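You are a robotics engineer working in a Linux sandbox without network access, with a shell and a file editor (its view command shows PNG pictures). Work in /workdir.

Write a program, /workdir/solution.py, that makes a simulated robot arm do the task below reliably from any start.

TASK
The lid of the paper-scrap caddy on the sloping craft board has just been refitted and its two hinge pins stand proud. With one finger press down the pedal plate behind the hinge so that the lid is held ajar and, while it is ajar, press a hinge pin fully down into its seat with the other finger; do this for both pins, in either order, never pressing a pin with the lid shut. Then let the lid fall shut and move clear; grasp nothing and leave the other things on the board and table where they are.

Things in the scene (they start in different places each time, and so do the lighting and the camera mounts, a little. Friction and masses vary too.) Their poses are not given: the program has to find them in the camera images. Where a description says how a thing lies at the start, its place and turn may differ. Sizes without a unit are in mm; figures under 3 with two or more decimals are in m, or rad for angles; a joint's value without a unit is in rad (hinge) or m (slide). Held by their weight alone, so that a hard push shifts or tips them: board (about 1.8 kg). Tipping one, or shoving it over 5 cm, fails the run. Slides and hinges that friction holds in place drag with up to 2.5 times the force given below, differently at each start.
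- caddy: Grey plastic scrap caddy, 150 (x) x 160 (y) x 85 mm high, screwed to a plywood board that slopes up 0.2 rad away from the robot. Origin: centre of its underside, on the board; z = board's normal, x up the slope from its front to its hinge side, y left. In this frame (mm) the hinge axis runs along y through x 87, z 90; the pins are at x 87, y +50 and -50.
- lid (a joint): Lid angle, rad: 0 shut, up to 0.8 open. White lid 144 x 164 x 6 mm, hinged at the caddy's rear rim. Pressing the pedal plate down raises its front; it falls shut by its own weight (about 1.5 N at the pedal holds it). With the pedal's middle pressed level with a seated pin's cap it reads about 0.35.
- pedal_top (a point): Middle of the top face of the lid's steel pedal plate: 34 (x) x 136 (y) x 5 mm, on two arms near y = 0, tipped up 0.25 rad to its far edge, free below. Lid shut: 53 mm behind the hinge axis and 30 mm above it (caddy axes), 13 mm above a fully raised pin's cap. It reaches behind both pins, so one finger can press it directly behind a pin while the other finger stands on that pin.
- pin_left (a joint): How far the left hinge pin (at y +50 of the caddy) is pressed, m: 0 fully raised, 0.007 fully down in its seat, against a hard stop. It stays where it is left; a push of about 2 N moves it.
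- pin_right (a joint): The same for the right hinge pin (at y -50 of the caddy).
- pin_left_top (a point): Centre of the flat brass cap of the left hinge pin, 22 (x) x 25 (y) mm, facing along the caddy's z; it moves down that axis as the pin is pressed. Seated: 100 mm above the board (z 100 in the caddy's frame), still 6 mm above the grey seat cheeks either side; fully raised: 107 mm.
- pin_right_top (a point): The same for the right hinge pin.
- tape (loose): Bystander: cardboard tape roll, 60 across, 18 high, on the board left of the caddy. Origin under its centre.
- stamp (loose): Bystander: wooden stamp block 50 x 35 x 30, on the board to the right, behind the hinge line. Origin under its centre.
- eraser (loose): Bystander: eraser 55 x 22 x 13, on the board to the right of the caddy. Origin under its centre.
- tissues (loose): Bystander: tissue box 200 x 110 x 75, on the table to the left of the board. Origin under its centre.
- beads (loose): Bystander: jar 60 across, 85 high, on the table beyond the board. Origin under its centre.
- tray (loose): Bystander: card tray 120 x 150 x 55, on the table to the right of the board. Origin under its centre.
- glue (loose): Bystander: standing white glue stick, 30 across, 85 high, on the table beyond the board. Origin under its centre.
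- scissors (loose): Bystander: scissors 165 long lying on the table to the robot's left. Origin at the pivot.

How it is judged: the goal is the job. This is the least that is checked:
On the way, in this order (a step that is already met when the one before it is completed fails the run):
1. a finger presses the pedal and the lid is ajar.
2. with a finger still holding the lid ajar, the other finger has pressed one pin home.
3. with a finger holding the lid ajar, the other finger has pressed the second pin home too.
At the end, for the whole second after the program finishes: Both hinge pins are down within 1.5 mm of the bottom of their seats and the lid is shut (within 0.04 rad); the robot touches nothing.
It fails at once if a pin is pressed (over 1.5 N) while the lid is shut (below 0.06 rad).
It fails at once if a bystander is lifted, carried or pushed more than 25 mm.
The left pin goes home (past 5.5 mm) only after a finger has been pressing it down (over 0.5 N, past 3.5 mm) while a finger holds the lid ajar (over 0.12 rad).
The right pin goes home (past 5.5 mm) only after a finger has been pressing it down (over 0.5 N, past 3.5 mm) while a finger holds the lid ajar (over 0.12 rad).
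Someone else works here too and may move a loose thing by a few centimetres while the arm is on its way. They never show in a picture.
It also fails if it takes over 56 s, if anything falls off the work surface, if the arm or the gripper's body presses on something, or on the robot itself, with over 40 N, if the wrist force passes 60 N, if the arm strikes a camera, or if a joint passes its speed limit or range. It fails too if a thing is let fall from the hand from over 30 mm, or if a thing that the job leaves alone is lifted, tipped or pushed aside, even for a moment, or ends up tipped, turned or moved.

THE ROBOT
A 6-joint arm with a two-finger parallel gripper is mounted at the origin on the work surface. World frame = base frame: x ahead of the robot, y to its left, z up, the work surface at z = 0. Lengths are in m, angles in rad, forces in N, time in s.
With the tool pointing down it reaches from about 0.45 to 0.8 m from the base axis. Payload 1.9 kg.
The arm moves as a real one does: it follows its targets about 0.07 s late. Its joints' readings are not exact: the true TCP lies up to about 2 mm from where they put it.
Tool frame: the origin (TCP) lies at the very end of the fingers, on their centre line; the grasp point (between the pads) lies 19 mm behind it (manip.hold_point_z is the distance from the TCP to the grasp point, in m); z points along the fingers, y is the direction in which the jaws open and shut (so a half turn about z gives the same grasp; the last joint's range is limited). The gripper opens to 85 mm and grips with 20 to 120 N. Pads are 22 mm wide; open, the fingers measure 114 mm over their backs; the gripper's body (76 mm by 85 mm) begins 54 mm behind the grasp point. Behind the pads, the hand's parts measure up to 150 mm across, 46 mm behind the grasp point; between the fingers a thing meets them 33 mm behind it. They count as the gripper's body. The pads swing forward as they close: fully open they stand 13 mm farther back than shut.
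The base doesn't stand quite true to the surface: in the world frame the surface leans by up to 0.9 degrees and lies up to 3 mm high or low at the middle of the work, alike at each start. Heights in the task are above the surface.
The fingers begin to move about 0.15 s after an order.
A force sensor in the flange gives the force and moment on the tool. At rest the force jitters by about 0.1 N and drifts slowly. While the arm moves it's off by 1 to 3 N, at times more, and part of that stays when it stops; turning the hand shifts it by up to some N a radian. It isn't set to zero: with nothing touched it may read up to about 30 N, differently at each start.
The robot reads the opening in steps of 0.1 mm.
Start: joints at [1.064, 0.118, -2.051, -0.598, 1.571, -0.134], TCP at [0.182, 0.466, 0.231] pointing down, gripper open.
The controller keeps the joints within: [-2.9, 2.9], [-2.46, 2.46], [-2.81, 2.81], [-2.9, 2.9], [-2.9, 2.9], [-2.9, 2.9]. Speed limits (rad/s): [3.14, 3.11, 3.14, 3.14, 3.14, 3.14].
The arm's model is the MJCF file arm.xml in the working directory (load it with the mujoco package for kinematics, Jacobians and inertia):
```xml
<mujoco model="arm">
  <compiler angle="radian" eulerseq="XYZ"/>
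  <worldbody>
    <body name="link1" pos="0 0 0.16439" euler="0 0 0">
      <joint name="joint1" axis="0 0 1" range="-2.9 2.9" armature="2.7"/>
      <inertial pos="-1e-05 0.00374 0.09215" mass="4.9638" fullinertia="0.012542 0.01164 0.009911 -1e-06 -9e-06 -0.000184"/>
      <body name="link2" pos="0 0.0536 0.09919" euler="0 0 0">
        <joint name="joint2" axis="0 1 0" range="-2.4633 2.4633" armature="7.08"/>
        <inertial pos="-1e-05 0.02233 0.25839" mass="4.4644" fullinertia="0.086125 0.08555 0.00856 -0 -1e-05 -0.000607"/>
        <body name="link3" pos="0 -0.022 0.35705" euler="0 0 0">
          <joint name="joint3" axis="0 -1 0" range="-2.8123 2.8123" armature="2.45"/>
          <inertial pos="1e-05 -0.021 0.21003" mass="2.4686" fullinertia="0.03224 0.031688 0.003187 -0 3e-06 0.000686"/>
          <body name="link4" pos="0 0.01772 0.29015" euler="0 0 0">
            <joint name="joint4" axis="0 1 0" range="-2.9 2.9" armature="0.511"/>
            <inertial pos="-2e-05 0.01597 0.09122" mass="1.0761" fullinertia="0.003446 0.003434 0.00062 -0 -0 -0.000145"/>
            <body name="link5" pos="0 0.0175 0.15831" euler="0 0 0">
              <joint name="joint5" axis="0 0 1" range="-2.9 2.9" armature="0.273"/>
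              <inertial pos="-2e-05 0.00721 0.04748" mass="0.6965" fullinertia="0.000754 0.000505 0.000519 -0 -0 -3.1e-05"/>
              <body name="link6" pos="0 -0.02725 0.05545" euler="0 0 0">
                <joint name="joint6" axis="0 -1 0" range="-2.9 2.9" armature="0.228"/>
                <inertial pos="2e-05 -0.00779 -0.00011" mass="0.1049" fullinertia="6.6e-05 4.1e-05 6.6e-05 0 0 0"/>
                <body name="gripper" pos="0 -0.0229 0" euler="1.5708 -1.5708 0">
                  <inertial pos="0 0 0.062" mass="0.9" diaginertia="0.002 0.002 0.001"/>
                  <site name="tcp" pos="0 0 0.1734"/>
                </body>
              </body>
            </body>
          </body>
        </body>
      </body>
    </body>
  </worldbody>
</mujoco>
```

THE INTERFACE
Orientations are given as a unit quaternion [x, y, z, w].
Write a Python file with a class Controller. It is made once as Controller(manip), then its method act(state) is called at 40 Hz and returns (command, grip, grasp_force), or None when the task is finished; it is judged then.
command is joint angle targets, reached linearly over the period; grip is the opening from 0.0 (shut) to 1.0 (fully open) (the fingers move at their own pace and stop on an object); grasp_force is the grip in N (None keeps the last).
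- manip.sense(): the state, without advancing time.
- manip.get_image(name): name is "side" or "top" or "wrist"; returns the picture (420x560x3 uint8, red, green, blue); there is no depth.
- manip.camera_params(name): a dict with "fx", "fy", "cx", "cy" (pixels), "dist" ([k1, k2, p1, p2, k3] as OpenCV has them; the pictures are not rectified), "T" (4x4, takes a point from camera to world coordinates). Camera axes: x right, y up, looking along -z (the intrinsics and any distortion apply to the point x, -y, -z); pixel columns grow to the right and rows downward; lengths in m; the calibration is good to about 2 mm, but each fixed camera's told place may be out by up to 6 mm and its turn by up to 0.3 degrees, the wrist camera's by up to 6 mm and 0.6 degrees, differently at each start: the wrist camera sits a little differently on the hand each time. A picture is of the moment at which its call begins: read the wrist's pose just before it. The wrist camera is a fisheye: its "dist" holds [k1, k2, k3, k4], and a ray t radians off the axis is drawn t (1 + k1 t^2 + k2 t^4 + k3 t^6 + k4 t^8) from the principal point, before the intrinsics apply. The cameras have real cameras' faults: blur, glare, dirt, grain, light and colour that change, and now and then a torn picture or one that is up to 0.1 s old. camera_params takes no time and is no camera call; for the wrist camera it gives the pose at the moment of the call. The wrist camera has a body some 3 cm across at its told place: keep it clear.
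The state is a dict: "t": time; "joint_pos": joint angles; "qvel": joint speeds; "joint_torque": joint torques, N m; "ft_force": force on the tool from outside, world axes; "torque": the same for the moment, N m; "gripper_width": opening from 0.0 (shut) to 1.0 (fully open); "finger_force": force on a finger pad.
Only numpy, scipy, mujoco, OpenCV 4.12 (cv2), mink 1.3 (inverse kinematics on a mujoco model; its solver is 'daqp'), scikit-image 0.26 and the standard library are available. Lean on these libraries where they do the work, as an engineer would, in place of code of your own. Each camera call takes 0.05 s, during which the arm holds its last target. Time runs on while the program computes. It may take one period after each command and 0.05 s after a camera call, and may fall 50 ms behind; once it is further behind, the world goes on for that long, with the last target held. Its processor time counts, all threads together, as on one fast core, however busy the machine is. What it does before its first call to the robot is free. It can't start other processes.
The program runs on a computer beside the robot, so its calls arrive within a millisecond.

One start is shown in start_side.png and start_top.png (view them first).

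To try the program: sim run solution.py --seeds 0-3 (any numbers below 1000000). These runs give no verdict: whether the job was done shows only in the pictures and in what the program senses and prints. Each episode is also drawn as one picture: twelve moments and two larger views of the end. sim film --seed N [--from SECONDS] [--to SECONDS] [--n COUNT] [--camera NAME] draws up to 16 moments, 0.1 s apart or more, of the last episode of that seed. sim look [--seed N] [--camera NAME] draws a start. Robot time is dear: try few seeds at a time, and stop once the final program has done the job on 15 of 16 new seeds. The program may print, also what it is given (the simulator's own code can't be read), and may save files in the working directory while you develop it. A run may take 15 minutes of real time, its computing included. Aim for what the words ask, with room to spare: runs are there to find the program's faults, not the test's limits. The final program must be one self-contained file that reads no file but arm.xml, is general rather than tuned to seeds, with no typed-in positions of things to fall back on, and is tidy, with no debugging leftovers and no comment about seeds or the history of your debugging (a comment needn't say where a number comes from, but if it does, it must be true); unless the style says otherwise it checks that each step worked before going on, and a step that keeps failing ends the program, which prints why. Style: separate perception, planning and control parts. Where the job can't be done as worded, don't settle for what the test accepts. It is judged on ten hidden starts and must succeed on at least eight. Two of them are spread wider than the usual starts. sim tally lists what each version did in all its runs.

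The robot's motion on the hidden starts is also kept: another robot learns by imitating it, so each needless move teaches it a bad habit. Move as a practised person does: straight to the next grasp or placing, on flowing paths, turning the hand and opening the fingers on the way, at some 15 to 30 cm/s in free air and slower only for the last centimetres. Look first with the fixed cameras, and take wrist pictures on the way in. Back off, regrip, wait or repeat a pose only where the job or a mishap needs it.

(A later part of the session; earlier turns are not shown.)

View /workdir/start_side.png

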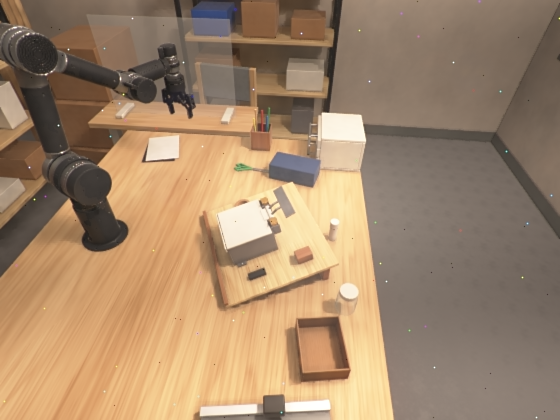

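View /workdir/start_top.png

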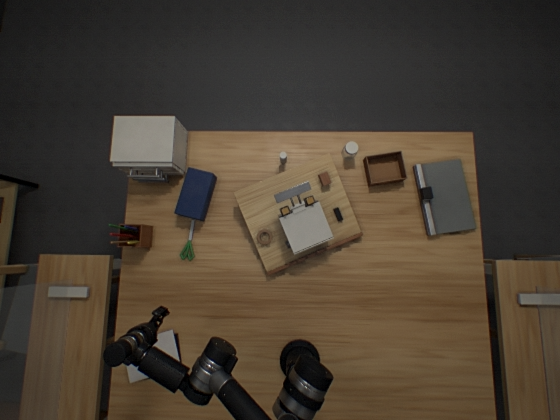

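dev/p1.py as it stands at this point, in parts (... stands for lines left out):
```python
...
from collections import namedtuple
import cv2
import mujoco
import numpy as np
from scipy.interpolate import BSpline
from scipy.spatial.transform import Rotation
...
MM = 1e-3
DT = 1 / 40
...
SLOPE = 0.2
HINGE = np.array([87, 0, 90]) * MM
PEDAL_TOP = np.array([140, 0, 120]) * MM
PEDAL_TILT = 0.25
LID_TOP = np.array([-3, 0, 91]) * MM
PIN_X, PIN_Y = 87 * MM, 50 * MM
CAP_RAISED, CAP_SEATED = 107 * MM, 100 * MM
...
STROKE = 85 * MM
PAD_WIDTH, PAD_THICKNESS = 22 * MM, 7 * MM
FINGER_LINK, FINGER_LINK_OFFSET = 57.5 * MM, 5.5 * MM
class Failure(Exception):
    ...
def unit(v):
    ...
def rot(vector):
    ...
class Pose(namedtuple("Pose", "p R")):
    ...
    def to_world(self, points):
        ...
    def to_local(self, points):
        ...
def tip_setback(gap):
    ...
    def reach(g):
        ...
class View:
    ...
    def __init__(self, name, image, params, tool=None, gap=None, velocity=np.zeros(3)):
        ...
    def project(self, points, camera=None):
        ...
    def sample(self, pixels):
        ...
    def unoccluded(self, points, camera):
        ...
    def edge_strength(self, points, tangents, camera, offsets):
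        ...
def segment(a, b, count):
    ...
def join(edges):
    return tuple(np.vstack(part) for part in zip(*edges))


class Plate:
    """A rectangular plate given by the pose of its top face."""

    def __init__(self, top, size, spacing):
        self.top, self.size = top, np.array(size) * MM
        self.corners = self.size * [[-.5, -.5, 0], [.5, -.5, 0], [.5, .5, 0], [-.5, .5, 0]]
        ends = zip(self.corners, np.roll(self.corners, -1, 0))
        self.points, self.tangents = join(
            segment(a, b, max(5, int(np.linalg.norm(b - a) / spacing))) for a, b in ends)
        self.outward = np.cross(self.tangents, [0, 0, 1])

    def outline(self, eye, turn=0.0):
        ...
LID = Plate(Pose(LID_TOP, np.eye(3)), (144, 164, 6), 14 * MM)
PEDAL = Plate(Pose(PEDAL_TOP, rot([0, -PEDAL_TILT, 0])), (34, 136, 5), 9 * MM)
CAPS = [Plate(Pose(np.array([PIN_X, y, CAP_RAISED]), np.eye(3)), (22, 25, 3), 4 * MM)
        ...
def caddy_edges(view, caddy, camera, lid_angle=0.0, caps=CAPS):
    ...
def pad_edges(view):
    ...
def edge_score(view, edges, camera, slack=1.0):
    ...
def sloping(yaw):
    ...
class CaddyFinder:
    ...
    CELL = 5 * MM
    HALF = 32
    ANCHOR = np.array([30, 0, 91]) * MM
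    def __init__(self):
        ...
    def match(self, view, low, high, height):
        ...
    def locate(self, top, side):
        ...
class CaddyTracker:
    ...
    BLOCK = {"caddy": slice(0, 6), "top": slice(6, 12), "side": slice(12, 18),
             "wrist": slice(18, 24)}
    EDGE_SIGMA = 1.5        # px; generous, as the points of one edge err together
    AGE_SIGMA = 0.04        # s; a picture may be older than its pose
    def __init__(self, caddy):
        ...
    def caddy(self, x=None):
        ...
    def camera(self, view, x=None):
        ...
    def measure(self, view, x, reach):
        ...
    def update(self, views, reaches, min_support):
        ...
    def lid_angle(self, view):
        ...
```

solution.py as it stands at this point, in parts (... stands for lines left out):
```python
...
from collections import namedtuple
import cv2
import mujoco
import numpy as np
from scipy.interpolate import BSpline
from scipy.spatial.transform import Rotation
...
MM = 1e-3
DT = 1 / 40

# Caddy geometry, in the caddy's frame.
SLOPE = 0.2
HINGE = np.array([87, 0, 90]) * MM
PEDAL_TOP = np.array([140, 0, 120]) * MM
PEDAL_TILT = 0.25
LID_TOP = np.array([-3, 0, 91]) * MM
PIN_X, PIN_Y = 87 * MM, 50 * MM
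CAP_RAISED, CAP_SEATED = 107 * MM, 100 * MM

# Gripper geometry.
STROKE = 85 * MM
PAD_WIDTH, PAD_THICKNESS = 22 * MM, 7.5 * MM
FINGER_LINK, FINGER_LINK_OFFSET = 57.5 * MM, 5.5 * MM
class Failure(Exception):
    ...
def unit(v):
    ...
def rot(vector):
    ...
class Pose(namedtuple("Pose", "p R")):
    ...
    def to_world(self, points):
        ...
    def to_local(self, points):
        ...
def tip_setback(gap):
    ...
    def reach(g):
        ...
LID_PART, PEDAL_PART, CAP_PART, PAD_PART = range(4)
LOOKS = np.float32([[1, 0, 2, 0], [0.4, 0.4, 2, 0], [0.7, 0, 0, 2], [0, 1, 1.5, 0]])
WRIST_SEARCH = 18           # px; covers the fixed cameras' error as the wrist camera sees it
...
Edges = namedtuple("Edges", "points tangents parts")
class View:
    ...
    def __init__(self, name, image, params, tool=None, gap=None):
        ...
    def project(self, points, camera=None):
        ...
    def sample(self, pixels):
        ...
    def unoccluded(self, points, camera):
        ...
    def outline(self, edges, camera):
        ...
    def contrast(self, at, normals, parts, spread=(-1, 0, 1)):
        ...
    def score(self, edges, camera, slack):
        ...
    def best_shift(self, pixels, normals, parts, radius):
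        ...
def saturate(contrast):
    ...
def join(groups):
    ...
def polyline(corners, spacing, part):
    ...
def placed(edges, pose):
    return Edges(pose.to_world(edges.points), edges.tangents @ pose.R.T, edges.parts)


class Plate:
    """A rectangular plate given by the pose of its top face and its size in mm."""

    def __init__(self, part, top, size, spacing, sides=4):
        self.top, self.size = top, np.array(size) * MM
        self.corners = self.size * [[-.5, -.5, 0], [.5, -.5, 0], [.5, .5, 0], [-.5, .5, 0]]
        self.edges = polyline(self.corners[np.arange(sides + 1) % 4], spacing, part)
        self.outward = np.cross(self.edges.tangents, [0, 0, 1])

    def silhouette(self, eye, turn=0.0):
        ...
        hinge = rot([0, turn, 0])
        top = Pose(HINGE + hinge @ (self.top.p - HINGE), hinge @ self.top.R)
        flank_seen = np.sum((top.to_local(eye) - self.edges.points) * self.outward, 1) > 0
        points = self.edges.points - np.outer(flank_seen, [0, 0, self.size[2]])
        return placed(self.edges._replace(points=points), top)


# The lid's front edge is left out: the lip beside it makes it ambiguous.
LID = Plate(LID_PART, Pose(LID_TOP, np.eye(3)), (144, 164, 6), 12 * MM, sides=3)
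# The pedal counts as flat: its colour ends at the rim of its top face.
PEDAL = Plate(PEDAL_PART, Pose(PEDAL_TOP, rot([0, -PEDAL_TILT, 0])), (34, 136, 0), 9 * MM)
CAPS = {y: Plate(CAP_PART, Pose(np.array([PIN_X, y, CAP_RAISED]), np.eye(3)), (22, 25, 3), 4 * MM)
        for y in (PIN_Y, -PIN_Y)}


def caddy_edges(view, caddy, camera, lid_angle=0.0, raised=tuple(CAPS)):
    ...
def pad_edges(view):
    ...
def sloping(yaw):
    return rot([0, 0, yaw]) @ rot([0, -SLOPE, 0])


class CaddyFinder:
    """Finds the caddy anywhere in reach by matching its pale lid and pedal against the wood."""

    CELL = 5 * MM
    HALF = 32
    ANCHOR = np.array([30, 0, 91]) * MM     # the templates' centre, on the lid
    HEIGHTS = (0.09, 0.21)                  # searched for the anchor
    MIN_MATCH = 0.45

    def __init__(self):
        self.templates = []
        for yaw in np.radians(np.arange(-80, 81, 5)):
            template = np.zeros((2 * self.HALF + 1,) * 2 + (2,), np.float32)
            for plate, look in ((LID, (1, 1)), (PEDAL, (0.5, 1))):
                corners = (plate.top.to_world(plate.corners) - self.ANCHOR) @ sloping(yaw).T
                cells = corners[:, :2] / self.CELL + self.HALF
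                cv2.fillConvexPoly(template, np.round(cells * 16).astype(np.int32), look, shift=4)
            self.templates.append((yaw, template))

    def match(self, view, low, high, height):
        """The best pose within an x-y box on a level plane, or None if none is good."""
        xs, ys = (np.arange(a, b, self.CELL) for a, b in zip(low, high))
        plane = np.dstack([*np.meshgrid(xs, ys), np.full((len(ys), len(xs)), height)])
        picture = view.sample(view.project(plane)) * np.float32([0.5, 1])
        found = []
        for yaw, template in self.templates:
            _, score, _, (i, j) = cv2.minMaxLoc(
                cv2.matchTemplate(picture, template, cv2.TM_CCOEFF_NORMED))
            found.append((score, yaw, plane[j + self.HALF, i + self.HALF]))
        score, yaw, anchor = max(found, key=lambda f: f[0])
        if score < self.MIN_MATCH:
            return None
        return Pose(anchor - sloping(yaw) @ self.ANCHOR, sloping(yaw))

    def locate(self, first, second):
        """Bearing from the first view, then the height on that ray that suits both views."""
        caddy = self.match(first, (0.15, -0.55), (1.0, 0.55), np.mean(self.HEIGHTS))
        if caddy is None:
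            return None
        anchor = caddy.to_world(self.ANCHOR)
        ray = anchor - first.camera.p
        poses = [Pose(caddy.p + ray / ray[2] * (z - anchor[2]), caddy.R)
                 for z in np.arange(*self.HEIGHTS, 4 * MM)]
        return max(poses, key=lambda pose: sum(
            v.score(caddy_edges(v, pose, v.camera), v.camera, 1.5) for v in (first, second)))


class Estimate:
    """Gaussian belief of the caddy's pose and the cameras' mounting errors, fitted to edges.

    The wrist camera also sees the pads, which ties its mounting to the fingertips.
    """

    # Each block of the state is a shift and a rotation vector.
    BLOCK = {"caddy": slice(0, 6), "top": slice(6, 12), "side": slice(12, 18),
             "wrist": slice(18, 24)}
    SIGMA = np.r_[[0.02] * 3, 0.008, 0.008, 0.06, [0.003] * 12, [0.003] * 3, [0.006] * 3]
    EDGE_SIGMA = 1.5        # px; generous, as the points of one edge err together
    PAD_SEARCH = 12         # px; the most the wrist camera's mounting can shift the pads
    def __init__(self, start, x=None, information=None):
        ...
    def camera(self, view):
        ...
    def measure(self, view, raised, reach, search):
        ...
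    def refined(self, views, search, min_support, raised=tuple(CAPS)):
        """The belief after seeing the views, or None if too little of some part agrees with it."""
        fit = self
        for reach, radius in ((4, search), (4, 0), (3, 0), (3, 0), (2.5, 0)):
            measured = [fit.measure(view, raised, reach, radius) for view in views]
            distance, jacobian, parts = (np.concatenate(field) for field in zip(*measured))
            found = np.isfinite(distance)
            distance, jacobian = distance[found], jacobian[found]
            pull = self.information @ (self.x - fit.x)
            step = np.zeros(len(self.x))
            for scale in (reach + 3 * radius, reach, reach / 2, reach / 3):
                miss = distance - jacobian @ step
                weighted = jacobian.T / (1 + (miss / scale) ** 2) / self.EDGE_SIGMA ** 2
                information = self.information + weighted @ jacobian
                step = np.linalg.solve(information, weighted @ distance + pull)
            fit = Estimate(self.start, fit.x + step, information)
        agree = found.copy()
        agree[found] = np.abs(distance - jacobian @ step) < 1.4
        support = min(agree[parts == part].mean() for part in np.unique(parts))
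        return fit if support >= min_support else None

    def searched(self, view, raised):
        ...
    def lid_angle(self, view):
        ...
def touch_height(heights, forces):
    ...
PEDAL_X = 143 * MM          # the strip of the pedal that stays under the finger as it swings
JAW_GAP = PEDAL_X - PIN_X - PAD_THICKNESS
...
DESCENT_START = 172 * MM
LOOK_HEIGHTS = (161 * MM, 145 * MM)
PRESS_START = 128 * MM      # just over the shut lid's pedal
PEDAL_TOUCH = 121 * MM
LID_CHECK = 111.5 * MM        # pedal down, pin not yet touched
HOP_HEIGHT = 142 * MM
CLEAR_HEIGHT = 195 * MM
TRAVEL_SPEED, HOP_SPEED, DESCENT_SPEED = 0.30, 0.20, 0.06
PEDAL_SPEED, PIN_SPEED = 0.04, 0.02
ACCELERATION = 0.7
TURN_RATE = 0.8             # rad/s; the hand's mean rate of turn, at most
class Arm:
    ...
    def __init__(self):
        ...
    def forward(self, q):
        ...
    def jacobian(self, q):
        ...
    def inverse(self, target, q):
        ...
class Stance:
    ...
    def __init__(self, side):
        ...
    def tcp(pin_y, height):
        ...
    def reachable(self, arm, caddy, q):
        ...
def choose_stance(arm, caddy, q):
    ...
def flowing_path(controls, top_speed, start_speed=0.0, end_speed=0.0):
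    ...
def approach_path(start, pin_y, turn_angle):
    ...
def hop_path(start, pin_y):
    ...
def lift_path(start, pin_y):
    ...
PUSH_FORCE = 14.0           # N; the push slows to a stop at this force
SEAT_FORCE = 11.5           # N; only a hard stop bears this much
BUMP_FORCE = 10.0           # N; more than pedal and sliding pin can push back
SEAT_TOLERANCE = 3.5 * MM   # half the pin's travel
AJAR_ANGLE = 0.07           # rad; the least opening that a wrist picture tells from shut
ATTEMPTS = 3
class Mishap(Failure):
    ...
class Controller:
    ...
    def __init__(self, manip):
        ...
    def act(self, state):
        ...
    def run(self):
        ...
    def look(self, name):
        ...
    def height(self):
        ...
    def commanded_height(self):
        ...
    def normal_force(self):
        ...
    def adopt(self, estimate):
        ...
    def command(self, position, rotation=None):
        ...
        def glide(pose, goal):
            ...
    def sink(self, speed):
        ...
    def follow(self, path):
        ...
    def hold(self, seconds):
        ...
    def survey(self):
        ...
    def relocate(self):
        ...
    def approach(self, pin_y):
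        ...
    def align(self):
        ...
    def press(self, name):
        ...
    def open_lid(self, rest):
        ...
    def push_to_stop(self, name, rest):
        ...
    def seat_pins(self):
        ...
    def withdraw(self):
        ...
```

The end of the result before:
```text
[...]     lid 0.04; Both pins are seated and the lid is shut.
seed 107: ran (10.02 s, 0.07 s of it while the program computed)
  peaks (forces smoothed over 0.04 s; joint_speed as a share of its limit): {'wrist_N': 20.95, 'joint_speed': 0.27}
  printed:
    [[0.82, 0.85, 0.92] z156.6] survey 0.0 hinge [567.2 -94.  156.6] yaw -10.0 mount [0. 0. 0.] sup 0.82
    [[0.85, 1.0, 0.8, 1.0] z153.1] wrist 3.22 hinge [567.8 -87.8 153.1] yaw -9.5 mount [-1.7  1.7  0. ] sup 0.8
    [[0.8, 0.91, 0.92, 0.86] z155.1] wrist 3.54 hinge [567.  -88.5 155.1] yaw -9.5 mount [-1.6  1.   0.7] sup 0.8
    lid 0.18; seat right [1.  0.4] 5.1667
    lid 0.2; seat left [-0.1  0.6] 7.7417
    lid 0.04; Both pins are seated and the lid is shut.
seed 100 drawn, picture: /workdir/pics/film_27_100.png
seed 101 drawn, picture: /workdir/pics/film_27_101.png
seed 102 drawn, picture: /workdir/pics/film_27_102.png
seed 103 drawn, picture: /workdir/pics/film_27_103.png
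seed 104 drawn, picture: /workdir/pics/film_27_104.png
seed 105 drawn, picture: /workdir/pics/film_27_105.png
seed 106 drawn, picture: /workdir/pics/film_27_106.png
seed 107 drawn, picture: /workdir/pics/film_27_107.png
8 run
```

```bash
cd /workdir; cat > dev/t8.py <<'E'
import sys;sys.path.insert(0,'dev')
from src import *
import pickle,glob
np.set_printoptions(precision=2,suppress=True,linewidth=200)
A=Arm();F=CaddyFinder();out=[]
def draw(v,im,e,ang=0,k=2.4):
    cam=e.camera(v);E=join([caddy_edges(v,e.caddy,cam,ang),pad_edges(v)]);x0,y0=110,70
    o=cv2.resize(im[y0:y0+250,x0:x0+280,::-1],None,fx=k,fy=k,interpolation=cv2.INTER_CUBIC)
    for u in v.project(E.points,cam): cv2.circle(o,tuple(((u-[x0,y0]+.5)*k).astype(int).tolist()),1,(0,0,255),-1)
    return o
for f in sorted(glob.glob('data/r*.pkl'))[-8:]:
    d=pickle.load(open(f,'rb'))
    V=[View(n,im,p) for n,p,im,st in d['v'][:2]];e0=Estimate(F.locate(*V)).refined(V,0,0)
    W=[View(n,im,p,A.forward(st['joint_pos']),st['gripper_width']*STROKE) for n,p,im,st in d['v'][2:]]
    e=e0.refined([W[0]],18,0);v=W[-1];cam=e.camera(v)
    print(len(W),np.array([v.score(caddy_edges(v,e.caddy,cam,a,raised=()),cam,.5) for a in np.arange(0,.2,.02)]))
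    if len(W)==7: out.append(np.hstack([draw(W[0],d['v'][2][2],e),draw(W[1],d['v'][3][2],e0.refined([W[1]],18,0)),draw(v,d['v'][-1][2],e)]))
cv2.imwrite('/tmp/a.png',np.vstack(out))
E
python dev/t8.py
```

View /tmp/a.png

View /workdir/pics/film_27_105.png

```text
5 [0.57 0.58 0.6  0.6  0.6  0.59 0.57 0.55 0.53 0.5 ]
5 [0.62 0.62 0.62 0.61 0.6  0.58 0.54 0.51 0.46 0.42]
6 [0.7  0.71 0.71 0.71 0.7  0.69 0.67 0.64 0.62 0.57]
7 [0.67 0.66 0.66 0.66 0.67 0.66 0.62 0.59 0.55 0.5 ]
5 [0.67 0.67 0.67 0.67 0.67 0.66 0.64 0.61 0.57 0.52]
5 [0.65 0.66 0.66 0.65 0.64 0.62 0.59 0.55 0.51 0.46]
7 [0.56 0.57 0.57 0.58 0.59 0.58 0.56 0.54 0.51 0.49]
5 [0.63 0.64 0.64 0.64 0.65 0.65 0.63 0.62 0.59 0.56]
```

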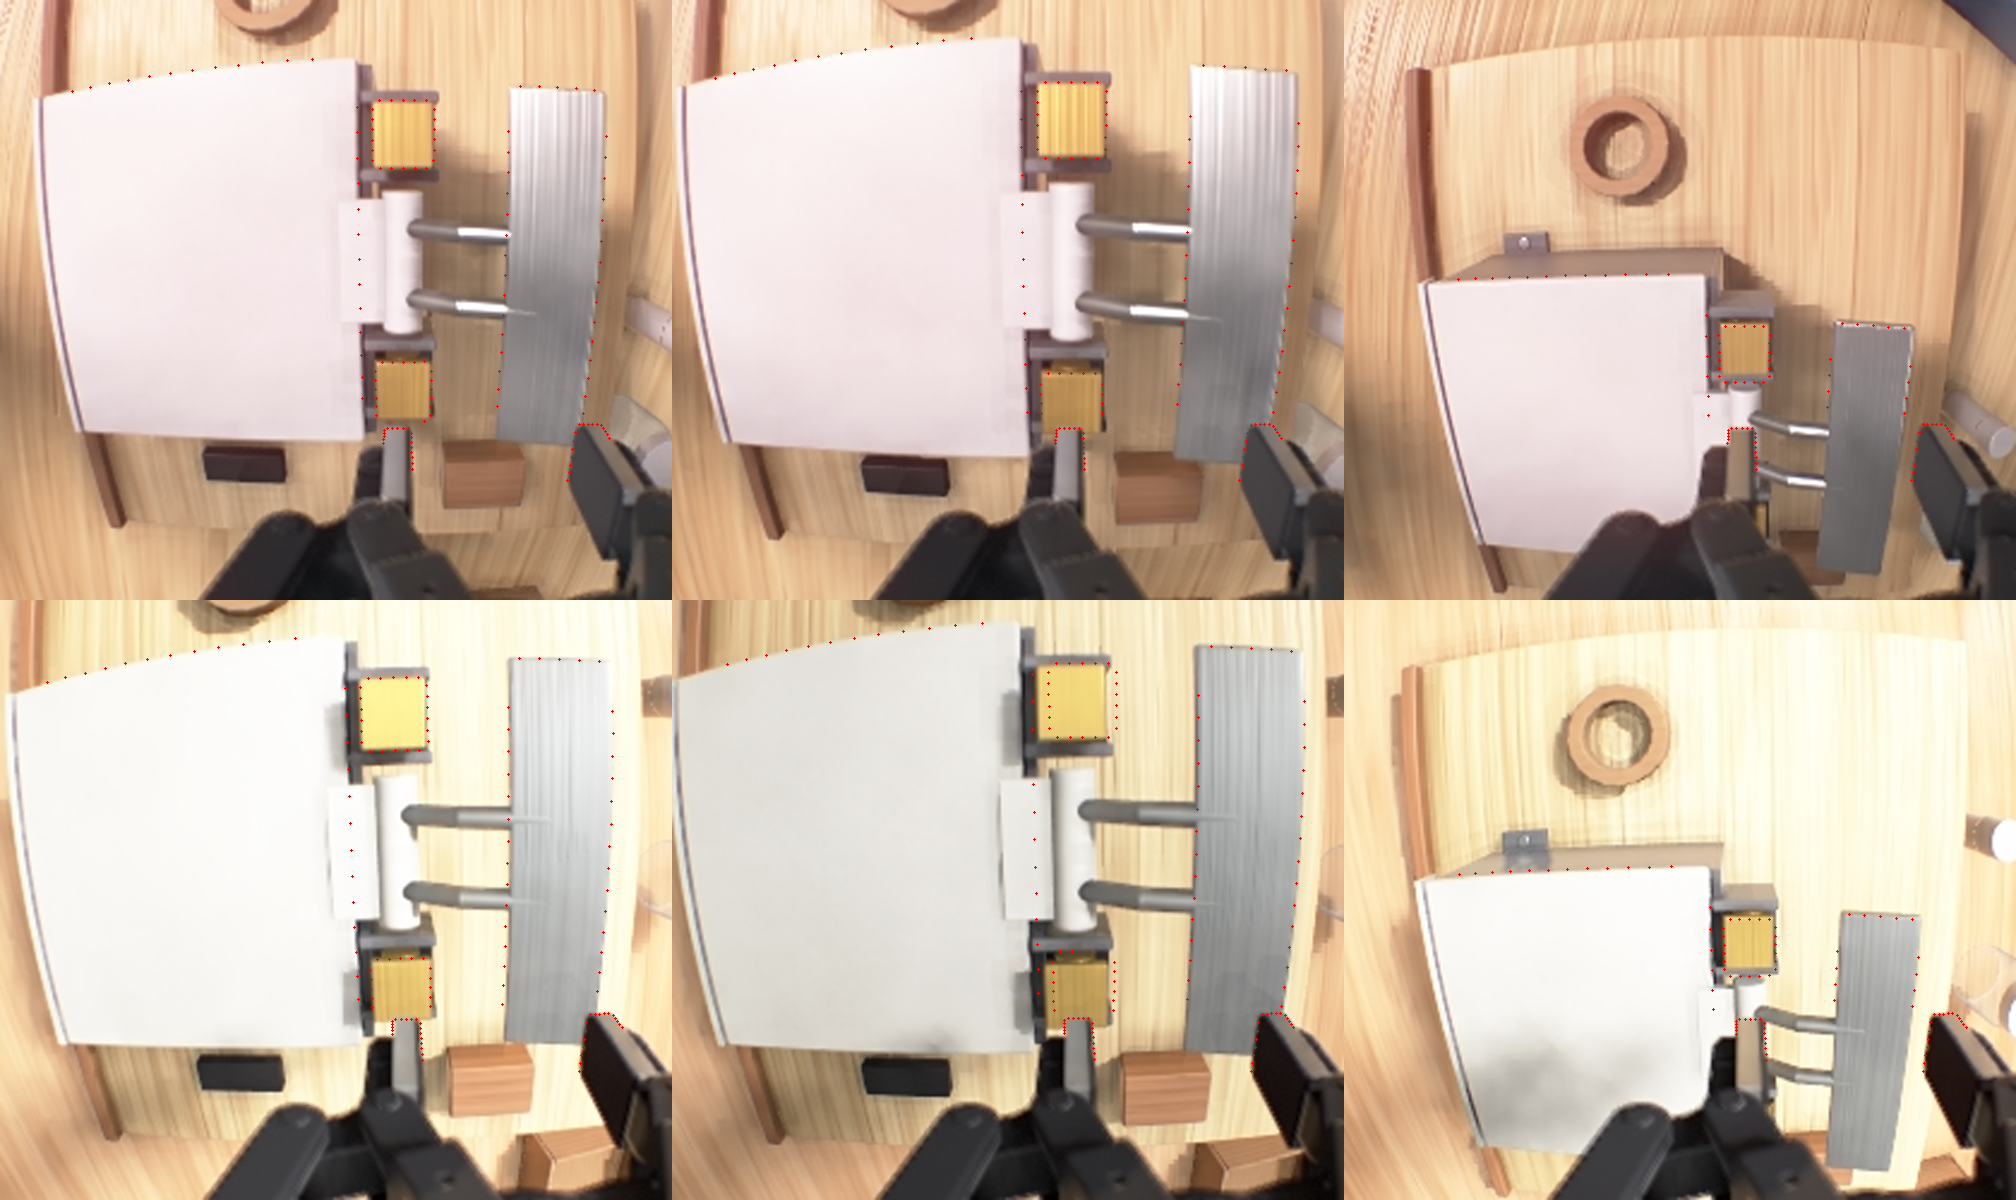

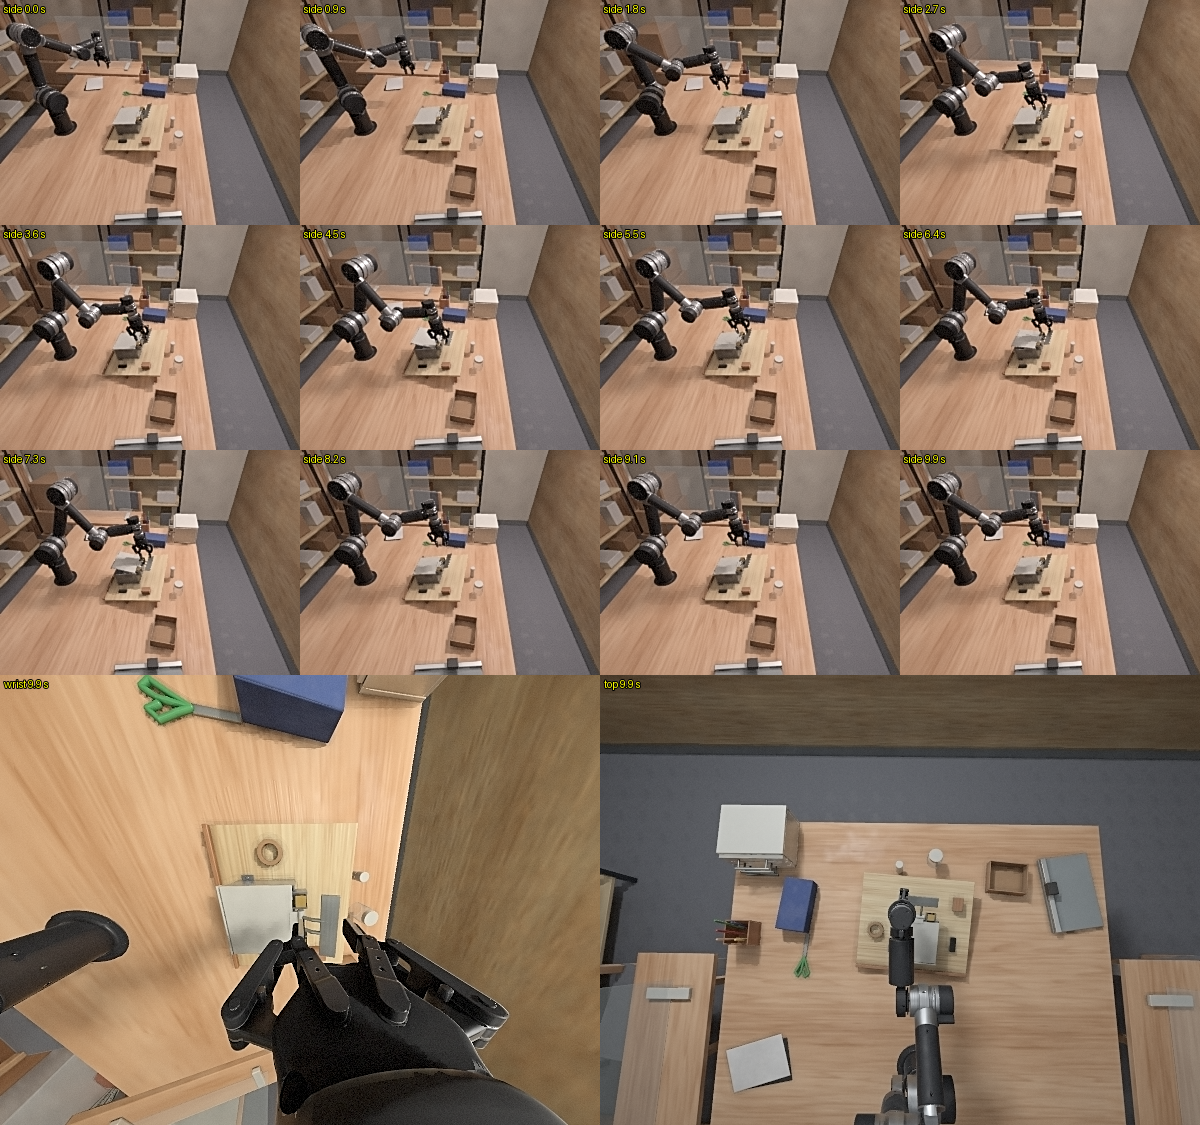

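```bash
cd /workdir; cat > dev/t9.py <<'E'
import sys;sys.path.insert(0,'dev')
from src import *
import pickle,glob
np.set_printoptions(precision=2,suppress=True,linewidth=200)
A=Arm();F=CaddyFinder();out=[]
for f in sorted(glob.glob('data/r*.pkl'))[1:]:
    d=pickle.load(open(f,'rb'))
    V=[View(n,im,p) for n,p,im,st in d['v'][:2]];e0=Estimate(F.locate(*V)).refined(V,0,0)
    W=[View(n,im,p,A.forward(st['joint_pos']),st['gripper_width']*STROKE) for n,p,im,st in d['v'][2:]]
    e=e0.refined([W[0]],18,0);r=[]
    for v in (W[0],W[-1],V[0]):
        cam=e.camera(v);xs=np.arange(-88,-70,.5)
        s=[v.score(placed(polyline(np.array([[x,80,91],[x,-20,91]])*MM,.01,0),e.caddy),cam,0) for x in xs]
        r+=[xs[np.argmax(s)]]
    print(np.array(r),e.sups)
E
python dev/t9.py
```

```text
[-82.5 -82.5 -84.5] [0.8, 0.67, 0.98, 1.0]
[-81.5 -80.5 -83.5] [0.8, 0.63, 1.0, 1.0]
[-83.  -82.  -82.5] [0.8, 0.8, 0.86, 1.0]
[-81.5 -81.  -81.5] [0.8, 0.97, 0.97, 1.0]
[-82.5 -74.5 -81.5] [0.8, 0.97, 0.73, 0.97]
[-81.  -80.5 -82. ] [0.8, 0.8, 0.95, 0.91]
[-80.  -80.  -83.5] [0.8, 0.97, 0.92, 1.0]
[-81.  -80.5 -81.5] [0.86, 0.97, 0.82, 1.0]
[-81.5 -80.5 -81.5] [0.8, 0.94, 0.84, 0.97]
[-81.5 -80.5 -88. ] [0.8, 0.97, 0.92, 0.89]
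[-81.  -80.5 -82.5] [0.8, 0.94, 1.0, 0.97]
[-83.  -83.5 -82.5] [0.8, 0.94, 0.93, 1.0]
[-83.5 -82.5 -82.5] [0.8, 0.56, 0.78, 1.0]
[-82.  -81.5 -81. ] [0.85, 1.0, 0.8, 1.0]
```

```bash
cd /workdir; python - <<'E'
s=open('dev/src.py').read()
def rep(a,b):
    global s
    assert s.count(a)==1,a
    s=s.replace(a,b)
rep("LID_TOP = np.array([-3, 0, 91]) * MM","LID_TOP = np.array([-6.25, 0, 91]) * MM     # centre of the lid with its front lip")
rep("# The lid's front edge is left out: the lip beside it makes it ambiguous.\n","")
rep("(144, 164, 6), 12 * MM, sides=3)","(150.5, 164, 6), 12 * MM)")
rep(", spacing, sides=4)",", spacing)");rep("np.arange(sides + 1) % 4","[0, 1, 2, 3, 0]")
rep("in ((4, search), (4, 0), (3, 0), (3, 0), (2.5, 0)):","in zip(self.REACHES, [search] + [0] * len(self.REACHES)):")
rep("    PAD_SEARCH =","    REACHES = (4, 4, 3, 3, 2.5)     # px; how far each round of the fit looks for edges\n    PAD_SEARCH =")
open('dev/src.py','w').write(s)
E
cat > dev/t10.py <<'E'
import sys;sys.path.insert(0,'dev')
from src import *
import pickle,glob,copy,time
np.set_printoptions(precision=2,suppress=True,linewidth=200)
A=Arm();F=CaddyFinder();C=[]
for f in sorted(glob.glob('data/r*.pkl'))[1:]:
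    d=pickle.load(open(f,'rb'));L=d['log']
    V=[View(n,im,p) for n,p,im,st in d['v'][:2]];e0=Estimate(F.locate(*V)).refined(V,0,0)
    W=[View(n,im,p,A.forward(st['joint_pos']),st['gripper_width']*STROKE) for n,p,im,st in d['v'][2:]]
    if L[-1,0]>10.5: W=W[3:]
    e=Estimate(e0.caddy).searched(W[0],tuple(CAPS));e=Estimate(e.caddy,None).refined([W[0]],18,0)
    stop=L[np.argmax(L[:,5])][-3:]
    print(round((e.caddy.to_local(stop)[2]+tip_setback(JAW_GAP)-.1)*1e3,1),e0.sups,e.sups,np.array([e.lid_angle(v) for v in W]))
    C+=[(e,v) for v in W[:2]]
for R_ in[(4,4,3,3,2.5),(7,5,4,3,2.5),(9,7,5,4,3,2.5),(6,6,5,4,3,3,2.5)]:
    Estimate.REACHES=R_;rng=np.random.default_rng(1);R=[];t=time.time()
    for e,v in C:
        ref=e.refined([v],2,0);H=ref.caddy.to_world(HINGE)
        for k in range(20):
            v2=copy.copy(v);cam=e.camera(v);v2.camera=Pose(cam.p+rng.uniform(-1,1,3)*5*MM,cam.R@rot(rng.uniform(-1,1,3)*.007))
            g=Estimate(Pose(e.caddy.p+rng.uniform(-1,1,3)*[8,8,11]*MM,rot([0,0,rng.uniform(-.02,.02)])@e.caddy.R)).refined([v2],18,0)
            R.append((g.support,np.linalg.norm(e.caddy.R.T[:2]@(g.caddy.to_world(HINGE)-H))*1e3))
    R=np.array(R);ok=R[:,0]>=.5;print(R_,ok.mean(),np.sort(R[ok,1])[-6:],(time.time()-t)/len(R))
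E
python dev/t10.py
```

```text
0.2 [0.93, 0.9, 0.82] [0.87, 0.64, 0.98, 1.0] [0.   0.   0.16 0.16 0.  ]
2.4 [0.9, 0.89, 0.8] [0.87, 0.6, 1.0, 1.0] [0.   0.   0.2  0.24 0.  ]
-0.9 [0.87, 0.99, 0.73] [0.87, 0.89, 0.86, 1.0] [0.   0.   0.16 0.16 0.  ]
0.3 [0.94, 1.0, 0.89] [0.87, 1.0, 0.97, 1.0] [0.   0.   0.14 0.18 0.02]
4.1 [0.92, 0.85, 0.65] [0.87, 0.97, 0.77, 1.0] [0.   0.02 0.22 0.22 0.02]
1.4 [0.9, 0.93, 0.65] [0.87, 0.86, 0.93, 0.91] [0.   0.   0.16 0.24 0.  ]
1.7 [0.93, 0.89, 0.91] [0.87, 0.97, 0.92, 1.0] [0.   0.   0.22 0.22 0.  ]
1.8 [0.85, 0.97, 0.67] [0.9, 0.95, 0.8, 1.0] [0.   0.   0.16 0.16 0.02]
2.1 [0.88, 0.93, 0.93] [0.87, 0.94, 0.84, 0.97] [0.   0.   0.18 0.22 0.   0.  ]
0.2 [0.72, 0.57, 0.68] [0.87, 0.97, 0.95, 0.89] [0.   0.   0.14 0.16 0.02 0.   0.  ]
1.2 [0.92, 0.9, 0.84] [0.87, 0.94, 1.0, 1.0] [0.   0.   0.18 0.16 0.02]
2.2 [0.89, 0.97, 0.77] [0.76, 0.91, 0.7, 1.0] [0.04 0.04 0.22 0.26 0.06]
6.2 [0.74, 0.68, 0.51] [0.74, 0.8, 0.41, 0.97] [0.06 0.04 0.22 0.28 0.04 0.04 0.04]
1.8 [0.88, 0.81, 0.88] [0.89, 1.0, 0.8, 1.0] [0.   0.   0.16 0.18 0.  ]
(4, 4, 3, 3, 2.5) 0.9553571428571429 [1.89 1.97 2.04 2.13 2.18 5.81] 0.014606714248657227
(7, 5, 4, 3, 2.5) 0.9892857142857143 [1.81 1.93 1.93 1.95 1.98 1.99] 0.01482864362852914
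(9, 7, 5, 4, 3, 2.5) 0.9982142857142857 [1.82 1.92 1.96 1.98 2.04 2.11] 0.01673508286476135
(6, 6, 5, 4, 3, 3, 2.5) 0.9910714285714286 [1.87 1.98 1.99 2.   2.08 2.23] 0.01615356206893921
```

```bash
cd /workdir; sed -i 's/REACHES = (4, 4, 3, 3, 2.5)     #/REACHES = (9, 7, 5, 4, 3, 2.5)  #/' dev/src.py; cat > dev/t11.py <<'E'
import sys;sys.path.insert(0,'dev')
from src import *
import pickle,glob
np.set_printoptions(precision=1,suppress=True,linewidth=200,formatter={'float':'{:5.1f}'.format})
A=Arm();F=CaddyFinder();out=[]
for fi,f in enumerate(sorted(glob.glob('data/r*.pkl'))[1:]):
    d=pickle.load(open(f,'rb'));L=d['log']
    V=[View(n,im,p) for n,p,im,st in d['v'][:2]];c0=F.locate(*V);e0=Estimate(c0).refined(V,0,0)
    W=[View(n,im,p,A.forward(st['joint_pos']),st['gripper_width']*STROKE) for n,p,im,st in d['v'][2:]]
    v=W[3] if L[-1,0]>10.5 else W[0]
    e=e0.refined([v],18,0);c=e.caddy;cam=e.camera(v);row=[]
    for pl in [LID,PEDAL]+list(CAPS.values()):
        E=pl.silhouette(c.to_local(cam.p))
        for o in([-1,0,0],[1,0,0],[0,1,0]):
            m=pl.outward@o>.9; ds=np.arange(-4,4.01,.25)
            s=[v.score(placed(Edges(E.points[m]+dd*MM*np.array(o),E.tangents[m],E.parts[m]),c),cam,0) for dd in ds]
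            row.append(ds[np.argmax(s)])
    stop=L[np.argmax(L[:,5])][-3:]
    print(fi,np.array(row),np.degrees(e.x[3:5]),round((c.to_local(stop)[2]+tip_setback(JAW_GAP)-.1)*1e3,1),e0.sups,e.sups)
    if fi in(9,11,12):
        r=[]
        for u_,(n,p,im,st) in zip(V,d['v']):
            cam=e0.camera(u_);U=u_.project(caddy_edges(u_,e0.caddy,cam).points,cam);x0,y0=(U.mean(0)-50).astype(int)
            o=cv2.resize(im[y0:y0+100,x0:x0+100,::-1],None,fx=5,fy=5,interpolation=cv2.INTER_CUBIC)
            for u in U: cv2.circle(o,tuple(((u-[x0,y0]+.5)*5).astype(int).tolist()),1,(0,0,255),-1)
            r.append(o)
        out.append(np.vstack(r))
cv2.imwrite('/tmp/a.png',np.hstack(out))
E
python dev/t11.py
```

View /tmp/a.png

```text
0 [  0.0   0.5   0.0  -1.2   0.0  -0.2   0.5  -0.5   0.0   0.8  -0.5   2.8] [ -0.2   0.5] 0.8 [0.93, 0.9, 0.81] [0.87, 0.66, 0.91, 0.97]
1 [ -0.2   0.0  -0.2  -1.0   0.0  -0.2   0.5  -0.5   0.2   0.2  -0.2   0.2] [  0.1   0.4] 2.5 [0.91, 0.89, 0.82] [0.87, 0.66, 1.0, 1.0]
2 [  0.0   0.0  -0.2  -0.5  -0.8   0.2   1.2   0.0   0.5   0.8   0.8   3.0] [  0.4   0.5] -1.4 [0.88, 0.99, 0.75] [0.87, 0.83, 0.84, 1.0]
3 [  0.0  -0.2  -0.2  -0.5  -0.2   0.0   0.5   0.8   0.8   0.2   1.0   4.0] [  0.0   0.4] 0.1 [0.93, 1.0, 0.9] [0.87, 0.97, 0.97, 1.0]
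4 [  0.2   0.2  -0.2  -0.5  -0.2   0.5   1.5   0.5   0.8   2.0   0.8   3.0] [  0.3   0.6] 3.9 [0.92, 0.86, 0.65] [0.87, 0.97, 0.82, 1.0]
5 [ -0.2  -1.0  -1.2  -1.0  -0.2  -2.0   0.8   1.0   0.2   0.2   0.5   0.5] [  0.3   0.4] 0.4 [0.9, 0.93, 0.68] [0.87, 0.83, 0.93, 0.94]
6 [ -0.5  -0.2  -0.2  -0.8   0.0  -0.2   0.5  -0.8   0.2   1.2  -0.8   0.0] [  0.0   0.4] 2.6 [0.93, 0.89, 0.91] [0.87, 0.97, 0.9, 1.0]
7 [ -0.2  -0.2   0.0  -0.2   0.2  -0.2   1.0   1.2   0.5   1.2  -0.2   2.8] [  0.2   0.3] 2.5 [0.84, 0.96, 0.66] [0.9, 0.95, 0.8, 1.0]
8 [  0.0   0.0   0.0  -0.5  -0.8   0.5   1.0   0.2   0.8   2.8   1.2  -0.2] [  0.1   0.6] 2.5 [0.88, 0.93, 0.91] [0.87, 0.94, 0.82, 0.97]
9 [  0.0   0.0  -0.2  -0.5  -0.2  -0.5   0.8   0.2   0.2   0.5   0.8   4.0] [ -0.1   0.3] -1.5 [0.85, 0.97, 0.82] [0.87, 0.97, 0.92, 0.89]
10 [ -0.2   0.0   0.0  -0.8  -0.5   0.0   0.5   0.5   1.0   1.0   1.0   0.0] [  0.1   0.3] 0.7 [0.93, 0.89, 0.84] [0.87, 0.94, 1.0, 0.97]
11 [  0.5   0.0  -0.2  -0.8  -0.2   0.0   1.0   0.5   0.5   0.5   0.2   2.5] [  0.1   0.5] 2.1 [0.89, 0.97, 0.78] [0.87, 0.94, 0.93, 1.0]
12 [  0.2   0.5   0.0  -1.5  -0.2  -0.2   1.2   0.0   0.8   0.8   1.0   3.8] [  0.0   0.6] 1.9 [0.92, 0.76, 0.77] [0.86, 0.59, 0.89, 1.0]
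13 [  0.2   0.2   0.0   0.0   0.5  -0.2   0.8   0.2   0.0   1.2  -0.5   2.2] [  0.3   0.5] 1.8 [0.88, 0.85, 0.91] [0.87, 1.0, 0.82, 1.0]
```

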